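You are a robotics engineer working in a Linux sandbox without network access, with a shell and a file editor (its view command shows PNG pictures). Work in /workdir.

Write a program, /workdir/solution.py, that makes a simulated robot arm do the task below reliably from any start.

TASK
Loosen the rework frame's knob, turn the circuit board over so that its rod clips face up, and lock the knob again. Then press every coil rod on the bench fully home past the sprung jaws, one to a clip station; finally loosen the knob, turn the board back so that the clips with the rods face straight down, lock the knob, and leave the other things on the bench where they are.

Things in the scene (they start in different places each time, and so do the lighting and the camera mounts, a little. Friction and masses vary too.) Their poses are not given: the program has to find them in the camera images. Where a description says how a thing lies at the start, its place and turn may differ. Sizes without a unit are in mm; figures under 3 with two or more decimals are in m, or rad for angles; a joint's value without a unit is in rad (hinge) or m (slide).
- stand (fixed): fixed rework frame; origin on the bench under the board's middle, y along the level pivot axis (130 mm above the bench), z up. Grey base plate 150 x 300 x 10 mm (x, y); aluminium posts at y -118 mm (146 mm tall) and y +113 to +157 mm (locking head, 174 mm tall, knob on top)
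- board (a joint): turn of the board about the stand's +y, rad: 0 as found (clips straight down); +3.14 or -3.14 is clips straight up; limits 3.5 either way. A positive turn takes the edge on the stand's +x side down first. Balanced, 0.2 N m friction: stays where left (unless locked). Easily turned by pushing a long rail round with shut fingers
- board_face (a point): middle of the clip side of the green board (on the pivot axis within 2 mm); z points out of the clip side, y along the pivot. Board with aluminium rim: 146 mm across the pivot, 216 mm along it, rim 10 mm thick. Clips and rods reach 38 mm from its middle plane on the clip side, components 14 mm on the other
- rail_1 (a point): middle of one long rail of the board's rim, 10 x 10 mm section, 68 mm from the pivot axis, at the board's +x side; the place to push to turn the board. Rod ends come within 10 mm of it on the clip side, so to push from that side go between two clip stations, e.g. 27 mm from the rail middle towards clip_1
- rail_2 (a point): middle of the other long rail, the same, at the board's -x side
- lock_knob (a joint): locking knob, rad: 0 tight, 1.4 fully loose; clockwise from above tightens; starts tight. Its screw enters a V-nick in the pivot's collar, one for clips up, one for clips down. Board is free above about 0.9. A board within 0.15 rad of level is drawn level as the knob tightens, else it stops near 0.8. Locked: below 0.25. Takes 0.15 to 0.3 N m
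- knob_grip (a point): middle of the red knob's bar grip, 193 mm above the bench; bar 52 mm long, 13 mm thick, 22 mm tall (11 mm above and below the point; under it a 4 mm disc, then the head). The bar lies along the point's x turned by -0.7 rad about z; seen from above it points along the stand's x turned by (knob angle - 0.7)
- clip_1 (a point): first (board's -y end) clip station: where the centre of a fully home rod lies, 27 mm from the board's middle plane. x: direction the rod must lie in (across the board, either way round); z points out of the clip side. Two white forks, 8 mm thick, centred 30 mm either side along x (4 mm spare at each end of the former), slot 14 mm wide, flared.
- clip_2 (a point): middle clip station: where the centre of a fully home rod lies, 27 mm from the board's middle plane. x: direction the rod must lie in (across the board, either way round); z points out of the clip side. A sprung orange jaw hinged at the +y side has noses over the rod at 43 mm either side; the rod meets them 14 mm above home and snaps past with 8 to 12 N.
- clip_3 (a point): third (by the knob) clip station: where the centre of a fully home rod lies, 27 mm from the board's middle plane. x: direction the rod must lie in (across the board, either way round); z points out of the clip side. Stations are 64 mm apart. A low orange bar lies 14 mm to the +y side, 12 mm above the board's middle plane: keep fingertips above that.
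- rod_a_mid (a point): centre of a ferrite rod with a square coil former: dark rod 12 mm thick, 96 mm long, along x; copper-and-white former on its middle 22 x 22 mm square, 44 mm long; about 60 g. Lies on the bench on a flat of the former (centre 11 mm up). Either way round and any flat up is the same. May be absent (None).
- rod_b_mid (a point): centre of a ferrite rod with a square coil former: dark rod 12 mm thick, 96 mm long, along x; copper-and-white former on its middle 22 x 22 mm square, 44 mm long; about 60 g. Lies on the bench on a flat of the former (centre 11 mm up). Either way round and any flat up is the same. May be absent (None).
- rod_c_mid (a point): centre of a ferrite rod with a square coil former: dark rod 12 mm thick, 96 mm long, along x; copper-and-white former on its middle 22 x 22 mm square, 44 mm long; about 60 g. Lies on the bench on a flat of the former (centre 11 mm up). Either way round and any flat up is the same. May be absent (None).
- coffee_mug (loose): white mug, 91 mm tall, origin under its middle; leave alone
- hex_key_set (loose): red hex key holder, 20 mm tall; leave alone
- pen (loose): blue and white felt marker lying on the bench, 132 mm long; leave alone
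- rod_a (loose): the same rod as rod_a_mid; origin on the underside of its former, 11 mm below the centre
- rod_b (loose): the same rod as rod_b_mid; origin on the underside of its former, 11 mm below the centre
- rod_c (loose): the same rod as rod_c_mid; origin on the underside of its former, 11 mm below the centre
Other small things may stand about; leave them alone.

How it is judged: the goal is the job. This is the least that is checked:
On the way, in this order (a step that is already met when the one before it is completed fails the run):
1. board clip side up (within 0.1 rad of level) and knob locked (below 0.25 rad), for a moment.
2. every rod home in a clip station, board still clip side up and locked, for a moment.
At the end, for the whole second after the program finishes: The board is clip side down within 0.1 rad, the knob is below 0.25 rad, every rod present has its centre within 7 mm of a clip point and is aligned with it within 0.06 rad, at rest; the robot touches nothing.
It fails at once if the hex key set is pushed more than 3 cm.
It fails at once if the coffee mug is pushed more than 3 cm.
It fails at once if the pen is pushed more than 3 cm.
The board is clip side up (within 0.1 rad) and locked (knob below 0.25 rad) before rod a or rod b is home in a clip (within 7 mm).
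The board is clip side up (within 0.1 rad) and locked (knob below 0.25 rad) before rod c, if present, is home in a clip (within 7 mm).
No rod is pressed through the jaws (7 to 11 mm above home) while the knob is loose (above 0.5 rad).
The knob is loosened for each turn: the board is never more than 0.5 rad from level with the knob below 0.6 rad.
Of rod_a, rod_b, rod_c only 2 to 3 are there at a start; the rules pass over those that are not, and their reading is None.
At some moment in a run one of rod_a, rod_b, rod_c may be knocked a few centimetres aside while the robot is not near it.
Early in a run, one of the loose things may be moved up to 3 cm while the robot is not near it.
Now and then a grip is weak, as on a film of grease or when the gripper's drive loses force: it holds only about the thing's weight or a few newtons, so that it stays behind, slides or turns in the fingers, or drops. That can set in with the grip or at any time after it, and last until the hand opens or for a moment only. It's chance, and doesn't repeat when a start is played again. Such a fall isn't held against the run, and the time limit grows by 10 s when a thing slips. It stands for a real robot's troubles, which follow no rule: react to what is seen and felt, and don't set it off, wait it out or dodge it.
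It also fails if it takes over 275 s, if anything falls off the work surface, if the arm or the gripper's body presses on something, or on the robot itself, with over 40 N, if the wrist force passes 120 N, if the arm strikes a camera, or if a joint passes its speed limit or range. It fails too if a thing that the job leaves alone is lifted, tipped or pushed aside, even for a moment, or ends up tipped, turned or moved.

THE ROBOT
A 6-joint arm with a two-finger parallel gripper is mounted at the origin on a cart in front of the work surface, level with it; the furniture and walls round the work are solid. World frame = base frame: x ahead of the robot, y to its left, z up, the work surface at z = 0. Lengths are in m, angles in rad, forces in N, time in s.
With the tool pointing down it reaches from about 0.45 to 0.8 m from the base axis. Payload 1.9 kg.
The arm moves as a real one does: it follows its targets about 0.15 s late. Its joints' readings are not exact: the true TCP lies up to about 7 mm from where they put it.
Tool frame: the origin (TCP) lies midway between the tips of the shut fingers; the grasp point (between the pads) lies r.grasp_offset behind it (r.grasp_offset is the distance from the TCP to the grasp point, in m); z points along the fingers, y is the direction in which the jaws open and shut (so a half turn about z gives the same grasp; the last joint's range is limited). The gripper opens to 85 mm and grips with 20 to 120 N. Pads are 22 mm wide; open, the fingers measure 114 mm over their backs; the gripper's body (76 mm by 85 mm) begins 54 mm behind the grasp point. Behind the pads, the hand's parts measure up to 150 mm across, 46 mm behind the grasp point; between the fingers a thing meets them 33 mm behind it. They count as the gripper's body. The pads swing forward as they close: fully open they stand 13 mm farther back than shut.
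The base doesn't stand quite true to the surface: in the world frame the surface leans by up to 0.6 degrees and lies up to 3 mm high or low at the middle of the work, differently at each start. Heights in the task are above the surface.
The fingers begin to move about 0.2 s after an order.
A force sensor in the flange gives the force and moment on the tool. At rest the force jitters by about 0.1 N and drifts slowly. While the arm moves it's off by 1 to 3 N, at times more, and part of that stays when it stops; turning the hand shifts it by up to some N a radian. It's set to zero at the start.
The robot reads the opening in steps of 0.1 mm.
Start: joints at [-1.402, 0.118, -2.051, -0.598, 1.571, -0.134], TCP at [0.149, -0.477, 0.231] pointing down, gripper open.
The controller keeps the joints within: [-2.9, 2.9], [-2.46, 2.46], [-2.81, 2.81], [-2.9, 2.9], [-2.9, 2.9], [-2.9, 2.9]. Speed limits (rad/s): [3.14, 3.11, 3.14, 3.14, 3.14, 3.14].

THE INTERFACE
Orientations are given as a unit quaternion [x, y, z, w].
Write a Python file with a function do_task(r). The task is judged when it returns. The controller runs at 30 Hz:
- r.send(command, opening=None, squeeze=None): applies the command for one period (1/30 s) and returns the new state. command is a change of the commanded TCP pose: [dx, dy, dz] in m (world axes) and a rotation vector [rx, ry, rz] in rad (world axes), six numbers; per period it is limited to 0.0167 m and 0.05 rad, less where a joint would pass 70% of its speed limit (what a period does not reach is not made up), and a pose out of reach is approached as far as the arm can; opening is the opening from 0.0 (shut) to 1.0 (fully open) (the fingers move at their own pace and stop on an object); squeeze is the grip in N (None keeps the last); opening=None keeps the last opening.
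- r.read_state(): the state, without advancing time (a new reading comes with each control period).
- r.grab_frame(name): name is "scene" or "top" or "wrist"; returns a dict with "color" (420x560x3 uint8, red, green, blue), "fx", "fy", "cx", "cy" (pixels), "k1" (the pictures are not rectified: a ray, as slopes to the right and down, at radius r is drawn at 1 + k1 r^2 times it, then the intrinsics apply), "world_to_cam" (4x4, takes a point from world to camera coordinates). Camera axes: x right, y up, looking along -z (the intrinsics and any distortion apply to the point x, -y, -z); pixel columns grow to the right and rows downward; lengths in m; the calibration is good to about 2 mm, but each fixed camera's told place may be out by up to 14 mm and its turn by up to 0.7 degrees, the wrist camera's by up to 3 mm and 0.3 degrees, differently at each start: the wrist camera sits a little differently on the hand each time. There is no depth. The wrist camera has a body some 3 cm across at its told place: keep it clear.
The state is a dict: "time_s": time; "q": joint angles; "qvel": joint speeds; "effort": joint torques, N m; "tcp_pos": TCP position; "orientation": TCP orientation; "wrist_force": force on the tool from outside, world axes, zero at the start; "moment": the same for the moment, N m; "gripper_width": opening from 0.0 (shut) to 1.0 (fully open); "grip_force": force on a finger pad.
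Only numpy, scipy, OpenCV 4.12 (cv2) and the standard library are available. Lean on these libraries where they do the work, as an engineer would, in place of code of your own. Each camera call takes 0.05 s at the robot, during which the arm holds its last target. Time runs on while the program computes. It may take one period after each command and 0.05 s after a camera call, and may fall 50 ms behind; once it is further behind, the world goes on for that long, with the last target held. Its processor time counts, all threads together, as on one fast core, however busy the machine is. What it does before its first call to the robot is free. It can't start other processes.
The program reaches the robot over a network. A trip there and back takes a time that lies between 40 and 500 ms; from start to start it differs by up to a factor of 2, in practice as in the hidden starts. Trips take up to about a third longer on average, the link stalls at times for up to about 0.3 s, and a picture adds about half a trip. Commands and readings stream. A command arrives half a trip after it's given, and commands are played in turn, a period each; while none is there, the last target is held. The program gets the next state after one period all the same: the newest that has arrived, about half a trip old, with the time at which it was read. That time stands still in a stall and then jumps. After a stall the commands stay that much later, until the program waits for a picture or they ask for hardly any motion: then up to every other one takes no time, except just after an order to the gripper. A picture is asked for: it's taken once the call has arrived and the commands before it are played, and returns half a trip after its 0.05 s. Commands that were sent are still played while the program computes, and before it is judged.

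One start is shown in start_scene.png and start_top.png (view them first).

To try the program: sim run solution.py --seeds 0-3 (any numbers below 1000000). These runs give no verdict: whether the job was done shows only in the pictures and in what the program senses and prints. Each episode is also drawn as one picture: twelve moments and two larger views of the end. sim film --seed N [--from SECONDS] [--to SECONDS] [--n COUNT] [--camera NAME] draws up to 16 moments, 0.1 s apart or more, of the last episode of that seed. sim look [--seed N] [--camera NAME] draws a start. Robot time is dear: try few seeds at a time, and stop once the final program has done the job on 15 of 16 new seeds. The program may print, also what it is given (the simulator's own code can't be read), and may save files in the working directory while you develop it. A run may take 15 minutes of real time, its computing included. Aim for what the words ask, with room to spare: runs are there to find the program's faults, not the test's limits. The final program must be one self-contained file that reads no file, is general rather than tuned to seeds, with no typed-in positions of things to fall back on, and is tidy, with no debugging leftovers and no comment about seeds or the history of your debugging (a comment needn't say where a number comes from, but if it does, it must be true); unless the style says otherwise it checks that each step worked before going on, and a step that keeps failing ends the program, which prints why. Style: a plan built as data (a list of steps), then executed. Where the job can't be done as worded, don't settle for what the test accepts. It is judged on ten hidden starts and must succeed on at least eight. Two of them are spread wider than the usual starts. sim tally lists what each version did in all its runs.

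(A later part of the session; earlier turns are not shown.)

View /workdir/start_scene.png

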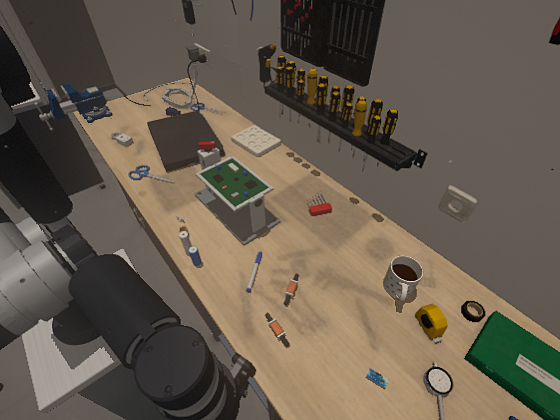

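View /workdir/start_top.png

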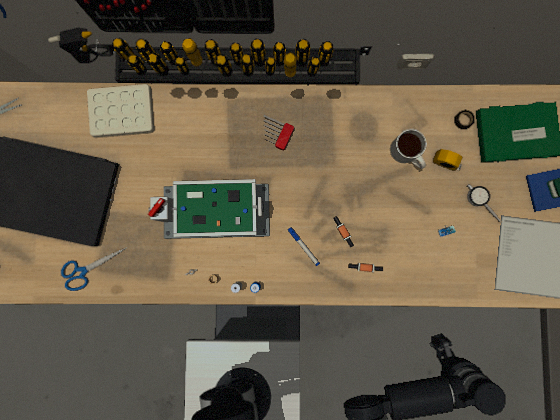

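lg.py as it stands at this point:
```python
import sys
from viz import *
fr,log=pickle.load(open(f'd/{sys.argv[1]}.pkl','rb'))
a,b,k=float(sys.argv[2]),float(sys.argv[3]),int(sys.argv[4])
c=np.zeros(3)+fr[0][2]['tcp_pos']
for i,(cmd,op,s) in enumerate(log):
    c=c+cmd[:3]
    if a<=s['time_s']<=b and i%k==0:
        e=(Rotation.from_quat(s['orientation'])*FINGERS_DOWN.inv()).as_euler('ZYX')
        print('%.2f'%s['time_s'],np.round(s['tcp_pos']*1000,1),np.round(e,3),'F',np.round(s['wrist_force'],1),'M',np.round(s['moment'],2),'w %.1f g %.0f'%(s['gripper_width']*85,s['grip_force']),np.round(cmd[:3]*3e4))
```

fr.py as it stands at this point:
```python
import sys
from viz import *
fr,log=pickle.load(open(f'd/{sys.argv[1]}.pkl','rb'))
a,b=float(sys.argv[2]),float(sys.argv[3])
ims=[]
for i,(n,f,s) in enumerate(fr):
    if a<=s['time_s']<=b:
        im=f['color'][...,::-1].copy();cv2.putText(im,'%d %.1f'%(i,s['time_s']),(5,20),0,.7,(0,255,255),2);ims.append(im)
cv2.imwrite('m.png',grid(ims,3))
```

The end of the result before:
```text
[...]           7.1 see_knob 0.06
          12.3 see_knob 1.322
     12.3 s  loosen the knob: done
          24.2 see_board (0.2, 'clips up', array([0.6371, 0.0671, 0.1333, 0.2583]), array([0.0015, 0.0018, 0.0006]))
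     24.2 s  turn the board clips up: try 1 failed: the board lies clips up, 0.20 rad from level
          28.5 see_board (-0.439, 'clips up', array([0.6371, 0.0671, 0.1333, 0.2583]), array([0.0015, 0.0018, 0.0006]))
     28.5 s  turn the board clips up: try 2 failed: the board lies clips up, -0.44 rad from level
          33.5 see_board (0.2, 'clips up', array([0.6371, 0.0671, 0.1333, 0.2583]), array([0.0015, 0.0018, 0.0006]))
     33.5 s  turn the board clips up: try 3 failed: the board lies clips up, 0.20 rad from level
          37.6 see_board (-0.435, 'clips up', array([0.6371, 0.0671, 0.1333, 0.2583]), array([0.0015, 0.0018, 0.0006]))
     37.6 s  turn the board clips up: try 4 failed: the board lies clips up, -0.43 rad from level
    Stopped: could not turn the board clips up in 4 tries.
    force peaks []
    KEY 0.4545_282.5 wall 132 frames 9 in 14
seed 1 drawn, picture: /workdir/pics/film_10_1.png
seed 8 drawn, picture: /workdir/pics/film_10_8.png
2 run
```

```bash
cd /workdir; python3 lg.py 0.4545_282.5 20.5 28 4; echo; python3 lg.py 0.4271_282.5 8 11 5; echo;python3 lg.py 0.4271_282.5 41.5 44.5 3; python3 fr.py 0.4333_282.5 81 120; cp m.png m2.png;  python3 fr.py 0.4545_282.5 0 40; sim film --seed 1 --from 20.5 --to 28 --n 16 --camera scene
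```

View /workdir/m.png

View /workdir/m2.png

```text
20.52 [659.8  45.1 193. ] [ 0.258 -0.001 -0.001] F [-3.4  6.1 -1. ] M [-0.06  0.88  0.12] w 0.0 g 2 [ 43.  11. -27.]
20.66 [666.   46.7 190.2] [ 0.258 -0.001 -0.001] F [-4.   5.2 -0.9] M [-0.03  0.9   0.11] w 0.0 g 2 [ 41.  11. -32.]
20.79 [671.8  48.2 186.7] [ 0.258 -0.001 -0.001] F [-3.9  6.2  0.3] M [-0.02  0.91  0.12] w -0.0 g 2 [ 37.  10. -37.]
20.92 [676.9  49.5 182.7] [ 0.258 -0.    -0.001] F [-4.2  5.6  0.2] M [0.02 0.85 0.11] w -0.0 g 2 [ 33.   9. -41.]
21.07 [682.3  51.  177.3] [ 0.258  0.001 -0.   ] F [-1.   5.8  3.8] M [0.04 0.32 0.1 ] w -0.0 g 2 [ 29.   8. -45.]
21.19 [686.5  52.1 172.2] [ 0.258  0.001 -0.   ] F [-1.8  6.6  2.2] M [0.07 0.52 0.12] w -0.0 g 2 [ 25.   6. -48.]
21.33 [690.7  53.2 165.7] [ 0.258  0.001 -0.   ] F [-2.   6.7  2.7] M [0.08 0.58 0.11] w -0.0 g 2 [ 20.   5. -51.]
21.46 [693.9  54.1 159.6] [ 0.258  0.001 -0.   ] F [-3.2  6.9  3. ] M [0.09 0.72 0.12] w -0.0 g 2 [ 14.   4. -53.]
21.59 [696.6  54.7 152.9] [ 0.258  0.001 -0.   ] F [-3.1  6.1  2.6] M [0.05 0.77 0.11] w -0.0 g 2 [  6.   2. -36.]
21.72 [698.7  55.2 146.7] [ 0.258  0.    -0.001] F [-2.6  6.1  3.6] M [0.02 0.7  0.12] w -0.0 g 2 [  2.   0. -12.]
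21.86 [699.9  55.4 141.2] [ 0.258  0.    -0.001] F [-2.5  6.3  3.5] M [0.01 0.62 0.11] w -0.0 g 1 [0. 0. 0.]
21.99 [700.4  55.5 139.3] [ 0.258 -0.001 -0.001] F [-2.3  5.8  2.7] M [-0.01  0.58  0.1 ] w -0.0 g 1 [0. 0. 0.]
22.12 [700.6  55.6 139.3] [ 0.258 -0.001 -0.001] F [-0.7  6.   1.5] M [-0.01  0.3   0.1 ] w -0.0 g 1 [ 0.  0. 57.]
22.26 [700.7  55.6 139.3] [ 0.258 -0.001 -0.001] F [-1.1  6.   1.8] M [-0.04  0.4   0.11] w -0.0 g 1 [  0.   0. 171.]
22.40 [699.5  55.6 144.6] [0.258 0.006 0.001] F [ 0.7  6.7 -1.6] M [0.03 0.   0.1 ] w 0.0 g 0 [ 0.  0. 86.]
22.52 [700.8  55.6 163.8] [ 0.258  0.    -0.   ] F [1.1 5.8 0.9] M [ 0.04 -0.01  0.11] w 0.0 g 0 [ 0.  0. 53.]
22.66 [701.2  55.7 177. ] [ 0.258 -0.003 -0.001] F [1.5 5.7 0.7] M [ 0.04 -0.01  0.11] w 0.0 g 0 [  0.   0. 159.]
22.79 [699.7  55.7 185.1] [0.258 0.003 0.   ] F [ 0.8  6.5 -1.2] M [ 0.04 -0.01  0.11] w 0.0 g 0 [  0.   0. 159.]
22.93 [700.   55.7 207. ] [0.258 0.003 0.   ] F [1.9 6.8 0.9] M [ 0.04 -0.02  0.11] w 0.0 g 0 [-83.  -1.  70.]
23.06 [699.4  55.7 227. ] [ 0.258 -0.002 -0.001] F [1.8 6.5 0.3] M [ 0.04 -0.06  0.12] w 0.0 g 0 [-193.   -3.   40.]
23.18 [689.9  55.8 238.4] [ 0.258 -0.005 -0.002] F [3.4 6.5 0.9] M [ 0.04 -0.09  0.11] w 0.0 g 0 [-304.   -4.   64.]
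23.32 [661.8  56.3 243.3] [0.258 0.002 0.   ] F [0.7 6.7 0. ] M [ 0.04 -0.06  0.11] w 0.0 g 0 [-193.   -3.   40.]
23.46 [627.9  56.8 251.3] [0.258 0.002 0.   ] F [0.4 6.3 0.4] M [0.04 0.02 0.1 ] w 0.0 g 0 [-83.  -1.  17.]
23.59 [602.7  57.2 257.8] [ 0.259  0.    -0.001] F [0.2 6.1 0.9] M [0.04 0.04 0.11] w 0.0 g 0 [0. 0. 0.]
23.73 [591.6  57.4 260.2] [ 0.261 -0.001 -0.001] F [-0.   6.1 -0.1] M [0.04 0.03 0.1 ] w 0.0 g 0 [0. 0. 0.]
23.86 [589.7  56.5 259.1] [ 0.261  0.    -0.001] F [1.1 6.4 0.1] M [ 0.04 -0.02  0.1 ] w 0.0 g 0 [0. 0. 0.]
23.99 [589.3  55.3 258.3] [ 0.259  0.001 -0.   ] F [1.5 7.1 0. ] M [ 0.04 -0.02  0.11] w 0.0 g 0 [0. 0. 0.]
24.28 [589.1  54.2 258.6] [ 0.258  0.    -0.001] F [1.1 6.5 0.3] M [ 0.03 -0.02  0.11] w 0.0 g 0 [0. 0. 0.]
24.40 [589.1  54.2 258.7] [ 0.258 -0.    -0.001] F [1.2 6.6 0.1] M [ 0.04 -0.01  0.1 ] w 0.0 g 0 [ 26. -61. -82.]
24.55 [590.3  52.  258.6] [ 0.259 -0.006 -0.002] F [1.2 6.7 0.4] M [0.07 0.01 0.11] w 0.0 g 0 [  40.  -92. -123.]
24.68 [594.1  44.  248.2] [ 0.259 -0.007 -0.003] F [1.5 7.2 0.6] M [ 0.05 -0.02  0.11] w 0.0 g 0 [ 13. -31. -92.]
24.81 [597.4  34.2 232.2] [ 0.258 -0.001 -0.001] F [ 2.2  6.5 -0.4] M [ 0.01 -0.02  0.11] w 0.0 g 0 [   0.    0. -152.]
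24.96 [599.9  29.2 217. ] [ 0.257 -0.001 -0.001] F [ 1.6  6.  -0.3] M [ 0.02 -0.03  0.11] w 0.0 g 0 [  0.   0. -51.]
25.08 [599.6  28.7 202.6] [ 0.258  0.001 -0.   ] F [2.  6.7 0.5] M [ 0.03 -0.02  0.11] w 0.0 g 0 [  0.   0. -68.]
25.22 [599.6  28.7 194.5] [ 0.258  0.001 -0.   ] F [1.2 6.7 0.5] M [ 0.04 -0.02  0.11] w 0.0 g 0 [  0.   0. -68.]
25.35 [600.3  28.6 188.1] [ 0.258 -0.002 -0.001] F [1.  6.3 0.3] M [ 0.04 -0.02  0.11] w 0.0 g 0 [  0.   0. -68.]
25.48 [599.9  28.6 178.5] [ 0.258 -0.001 -0.001] F [ 1.2  6.  -0. ] M [ 0.04 -0.02  0.11] w 0.0 g 0 [ -7.  -2. -10.]
25.62 [599.4  28.7 170.8] [ 0.258  0.002 -0.   ] F [ 1.3  6.3 -0.4] M [ 0.04 -0.01  0.1 ] w 0.0 g 0 [-19.  -5. -30.]
25.75 [599.   28.7 168.8] [ 0.258 -0.001 -0.001] F [1.7 6.4 0.2] M [ 0.04 -0.03  0.1 ] w 0.0 g 0 [-24.  -6. -48.]
25.89 [596.6  28.8 164.9] [ 0.26  -0.002 -0.001] F [1.4 6.8 0.1] M [ 0.04 -0.01  0.11] w 0.0 g 0 [-19.  -5. -50.]
26.02 [593.5  28.  158.8] [ 0.259 -0.001 -0.001] F [1.  6.2 0.6] M [ 0.04 -0.02  0.1 ] w 0.0 g 0 [-14.  -4. -52.]
26.15 [590.9  27.  152. ] [ 0.259 -0.    -0.001] F [ 1.1  6.1 -0. ] M [ 0.04 -0.01  0.1 ] w 0.0 g 0 [ -6.  -2. -36.]
26.29 [588.9  26.3 144.8] [ 0.259  0.    -0.001] F [ 1.5  6.2 -0.1] M [ 0.03 -0.02  0.1 ] w 0.0 g 0 [ -2.  -0. -12.]
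26.42 [588.   26.  140.2] [ 0.258  0.001 -0.   ] F [ 0.8  5.9 -0.1] M [ 0.03 -0.02  0.1 ] w 0.0 g 0 [0. 0. 0.]
26.55 [587.8  25.9 138.6] [ 0.258  0.    -0.001] F [1.1 5.9 0.1] M [ 0.04 -0.01  0.1 ] w 0.0 g 0 [0. 0. 0.]
26.69 [587.9  25.9 138.7] [ 0.258 -0.001 -0.001] F [1.  6.2 0.6] M [ 0.04 -0.02  0.11] w 0.0 g 0 [ 0.  0. 57.]
26.80 [587.9  26.  138.6] [ 0.258 -0.001 -0.   ] F [1.  5.9 0.5] M [ 0.04 -0.02  0.1 ] w 0.0 g 0 [  0.   0. 171.]
26.96 [585.4  26.2 142.1] [0.258 0.008 0.003] F [ 0.4  6.7 -0.2] M [0.04 0.02 0.11] w 0.0 g 0 [ 0.  0. 86.]
27.08 [587.2  26.1 151.9] [0.258 0.001 0.   ] F [ 1.1  6.1 -0.3] M [ 0.04 -0.03  0.11] w 0.0 g 0 [ 0.  0. 53.]
27.23 [587.2  26.1 166.7] [0.258 0.002 0.001] F [ 0.9  6.7 -0.1] M [ 0.03 -0.    0.1 ] w 0.0 g 0 [  0.   0. 159.]
27.35 [588.1  26.  177.7] [ 0.258 -0.002 -0.001] F [0.9 6.3 0.6] M [ 0.04 -0.02  0.11] w 0.0 g 0 [  0.   0. 159.]
27.48 [586.9  26.1 186.3] [0.258 0.004 0.001] F [ 0.8  6.3 -1. ] M [ 0.04 -0.01  0.1 ] w 0.0 g 0 [ 1. 47. 92.]
27.62 [587.2  26.1 206.9] [0.258 0.003 0.001] F [1.3 6.8 0.7] M [ 0.03 -0.02  0.1 ] w 0.0 g 0 [  4. 141. 116.]
27.75 [588.2  26.  227.9] [ 0.258 -0.002 -0.001] F [0.5 6.8 0.5] M [ 0.04 -0.01  0.11] w 0.0 g 0 [ 1. 47. 39.]
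27.87 [588.2  29.5 239.2] [ 0.255 -0.    -0.   ] F [ 0.3  5.4 -0.7] M [-0.02 -0.01  0.11] w 0.0 g 0 [0. 0. 0.]

8.03 [451.8 274.9 199.9] [-0.366  0.     0.001] F [ 4.2 -0.1  0.3] M [ 0.02  0.   -0.06] w 44.9 g 0 [0. 0. 0.]
8.21 [451.3 274.7 191.9] [-0.366  0.002 -0.   ] F [ 4.1 -1.  -0.1] M [ 0.01 -0.   -0.06] w 44.9 g 0 [0. 0. 0.]
8.33 [451.7 274.8 191.6] [-0.366  0.001  0.001] F [ 4.8 -0.4  0.5] M [ 0.   -0.01 -0.06] w 38.0 g 0 [0. 0. 0.]
8.54 [451.9 274.3 191.8] [-0.366 -0.002 -0.001] F [-20.2 -14.5  31.4] M [-2.6   4.92 -0.16] w 11.7 g 51 [0. 0. 0.]
8.71 [451.9 274.3 191.8] [-0.366 -0.002 -0.001] F [-21.  -15.4  30.7] M [-2.83  5.01 -0.16] w 11.7 g 51 [0. 0. 0.]
8.88 [451.9 274.3 191.8] [-0.365 -0.002 -0.001] F [-20.9 -15.3  30.7] M [-2.84  5.01 -0.17] w 11.7 g 51 [-2. -1.  2.]
9.04 [451.9 274.3 191.8] [-0.333 -0.002 -0.001] F [-18.8 -14.4  27. ] M [-2.69  4.75 -0.19] w 11.7 g 50 [-2. -1.  2.]
9.21 [451.8 274.2 191.9] [-0.234 -0.002 -0.001] F [-9.3 -8.4 17.3] M [-1.54  2.73 -0.2 ] w 11.7 g 49 [-1. -1.  2.]
9.38 [451.7 274.2 191.9] [-0.101 -0.002 -0.001] F [-1.  -3.7 12.4] M [-0.73  1.41 -0.21] w 11.7 g 48 [-0. -0.  1.]
9.54 [451.6 274.2 192. ] [ 0.038 -0.002 -0.001] F [ 1.9 -0.7  7.4] M [-0.25  0.77 -0.22] w 11.7 g 48 [-0. -0.  0.]
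9.69 [451.6 274.2 192. ] [ 0.163 -0.002 -0.001] F [ 3.8 -0.2  6.2] M [-0.1   0.59 -0.21] w 11.7 g 47 [-0. -0.  0.]
9.88 [451.6 274.2 192. ] [ 0.311 -0.001 -0.001] F [4.7 1.1 5.8] M [-0.04  0.57 -0.21] w 11.7 g 47 [0. 0. 0.]
10.03 [451.6 274.3 192. ] [ 0.443 -0.001 -0.001] F [4.4 1.2 4.9] M [-0.11  0.62 -0.2 ] w 11.7 g 47 [0. 0. 0.]
10.21 [451.5 274.3 192. ] [ 0.589 -0.001 -0.001] F [3.8 2.3 4.7] M [-0.06  0.8  -0.19] w 11.7 g 47 [-0.  0.  0.]
10.38 [451.5 274.3 192. ] [ 0.71  -0.001 -0.001] F [3.9 2.8 5.2] M [-0.17  0.9  -0.18] w 11.7 g 47 [0. 0. 0.]
10.54 [451.5 274.3 192. ] [ 0.767 -0.001 -0.001] F [3.2 3.2 5.2] M [-0.15  0.97 -0.16] w 11.7 g 47 [0. 0. 0.]
10.71 [451.5 274.3 192. ] [ 0.777 -0.001 -0.001] F [3.2 2.9 5.4] M [-0.16  0.99 -0.17] w 11.7 g 47 [0. 0. 0.]
10.87 [451.5 274.3 192. ] [ 0.779 -0.001 -0.001] F [3.3 2.8 5.4] M [-0.16  0.99 -0.16] w 11.7 g 47 [0. 0. 0.]

41.58 [463.6 204.1 180.2] [0.161 0.    0.001] F [ 6.7  0.8 -1.1] M [ 0.   -0.02 -0.06] w 21.4 g 25 [  0.   0. -14.]
41.68 [463.6 204.1 179.8] [ 0.161 -0.     0.001] F [ 6.6  1.1 -0.6] M [ 0.01 -0.02 -0.06] w 21.4 g 25 [  0.   0. -14.]
41.78 [463.5 204.1 178.4] [0.161 0.    0.001] F [ 6.5  1.3 -0.4] M [ 0.01 -0.01 -0.06] w 21.4 g 25 [  0.   0. -14.]
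41.88 [463.4 204.1 176.9] [0.162 0.001 0.001] F [ 6.4  0.4 -0.5] M [ 0.   -0.01 -0.07] w 21.4 g 25 [  0.   0. -14.]
41.98 [463.4 204.1 175.3] [0.162 0.001 0.001] F [ 7.   0.8 -0.3] M [ 0.01 -0.01 -0.07] w 21.4 g 25 [  0.   0. -14.]
42.08 [463.4 204.1 174. ] [0.162 0.001 0.001] F [ 6.5  0.6 -0.4] M [ 0.01 -0.   -0.06] w 21.4 g 25 [  0.   0. -14.]
42.18 [463.4 204.1 172.5] [0.162 0.001 0.001] F [ 6.2  0.9 -0.3] M [ 0.01 -0.01 -0.07] w 21.4 g 25 [  0.   0. -14.]
42.27 [463.4 204.1 171.3] [0.162 0.001 0.001] F [ 6.7  0.7 -0.4] M [ 0.01 -0.01 -0.06] w 21.4 g 25 [  0.   0. -14.]
42.38 [463.4 204.1 169.8] [0.162 0.001 0.001] F [ 6.4  0.8 -0.3] M [ 0.01 -0.01 -0.06] w 21.4 g 25 [  0.   0. -14.]
42.48 [463.5 204.1 168.4] [0.162 0.001 0.001] F [ 7.2 -0.3  0.2] M [-0.06 -0.02 -0.05] w 21.4 g 25 [  0.   0. -14.]
42.58 [463.8 204.1 167.5] [ 0.162 -0.     0.001] F [ 7.  -2.4  2.8] M [-0.61 -0.05 -0.04] w 21.4 g 25 [  0.   0. -14.]
42.68 [463.8 204.1 166.1] [ 0.162 -0.     0.001] F [ 7.8 -2.2  3.2] M [-0.59 -0.12 -0.06] w 21.4 g 25 [  0.   0. -14.]
42.77 [463.7 204.1 164.8] [0.162 0.    0.001] F [ 7.4 -1.9  3.2] M [-0.54 -0.12 -0.05] w 21.4 g 25 [  0.   0. -14.]
42.77 [463.7 204.1 164.8] [0.162 0.    0.001] F [ 7.4 -1.9  3.2] M [-0.54 -0.12 -0.05] w 21.4 g 25 [  0.   0. -14.]
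42.98 [463.4 204.  162. ] [0.162 0.001 0.   ] F [ 7.7 -1.3  2.6] M [-0.44 -0.12 -0.05] w 21.4 g 25 [  0.   0. -14.]
43.08 [463.5 204.  161.7] [0.162 0.001 0.001] F [ 6.9 -1.5  2.7] M [-0.47 -0.02 -0.05] w 21.4 g 25 [  0.   0. -14.]
43.18 [463.5 204.  160.9] [0.162 0.    0.001] F [ 7.6 -1.6  3.1] M [-0.46 -0.08 -0.05] w 21.5 g 25 [  0.   0. -14.]
43.28 [463.7 203.8 159.7] [ 0.162  0.    -0.001] F [ 7.2 -4.1  5.1] M [-0.92 -0.03 -0.05] w 20.8 g 64 [  0.   0. -14.]
43.38 [463.8 203.7 158.4] [ 0.162  0.    -0.001] F [ 8.2 -3.8  2.8] M [-0.8  -0.24 -0.08] w 20.8 g 64 [  0.   0. -14.]
43.48 [463.3 203.6 156.4] [ 0.162  0.002 -0.001] F [ 7.9 -3.4  0.9] M [-0.74 -0.23 -0.13] w 20.8 g 64 [  0.   0. -14.]
43.58 [463.1 203.5 154.7] [ 0.162  0.002 -0.001] F [ 7.7 -2.5 -0. ] M [-0.71 -0.16 -0.14] w 20.8 g 64 [  0.   0. -14.]
43.68 [463.1 203.6 153.3] [ 0.162  0.002 -0.001] F [ 7.1 -3.  -0.2] M [-0.68 -0.12 -0.14] w 20.8 g 64 [0. 0. 0.]
43.77 [463.2 203.6 152.1] [ 0.162  0.002 -0.001] F [ 7.6 -2.3 -0.8] M [-0.65 -0.11 -0.14] w 20.8 g 64 [0. 0. 0.]
43.88 [463.2 203.6 150.7] [ 0.162  0.002 -0.001] F [ 7.5 -2.7 -0.9] M [-0.6  -0.09 -0.13] w 20.8 g 63 [0. 0. 0.]
43.98 [463.2 203.6 149.7] [ 0.162  0.002 -0.001] F [ 7.2 -2.1 -1.6] M [-0.56 -0.08 -0.13] w 20.8 g 63 [0. 0. 0.]
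44.08 [463.2 203.7 149.5] [ 0.162  0.002 -0.001] F [ 7.1 -1.9 -1.4] M [-0.58  0.01 -0.13] w 20.8 g 63 [0. 0. 0.]
44.18 [463.2 203.8 149.5] [ 0.162  0.002 -0.   ] F [ 6.6 -1.9 -2.2] M [-0.56  0.07 -0.13] w 20.8 g 63 [0. 0. 0.]
44.27 [463.2 203.8 149.6] [ 0.162  0.002 -0.   ] F [ 6.6 -1.8 -2.3] M [-0.55  0.08 -0.13] w 20.8 g 63 [0. 0. 0.]
44.38 [463.4 204.3 149.8] [0.162 0.001 0.001] F [ 7.3  1.5 -0.1] M [-0.   -0.02 -0.07] w 29.4 g 0 [0. 0. 0.]
44.48 [463.3 204.5 149.9] [0.162 0.001 0.002] F [6.8 1.2 0. ] M [ 0.   -0.01 -0.07] w 30.0 g 0 [ 0.  0. 72.]
picture: /workdir/pics/part_1_1.png
```

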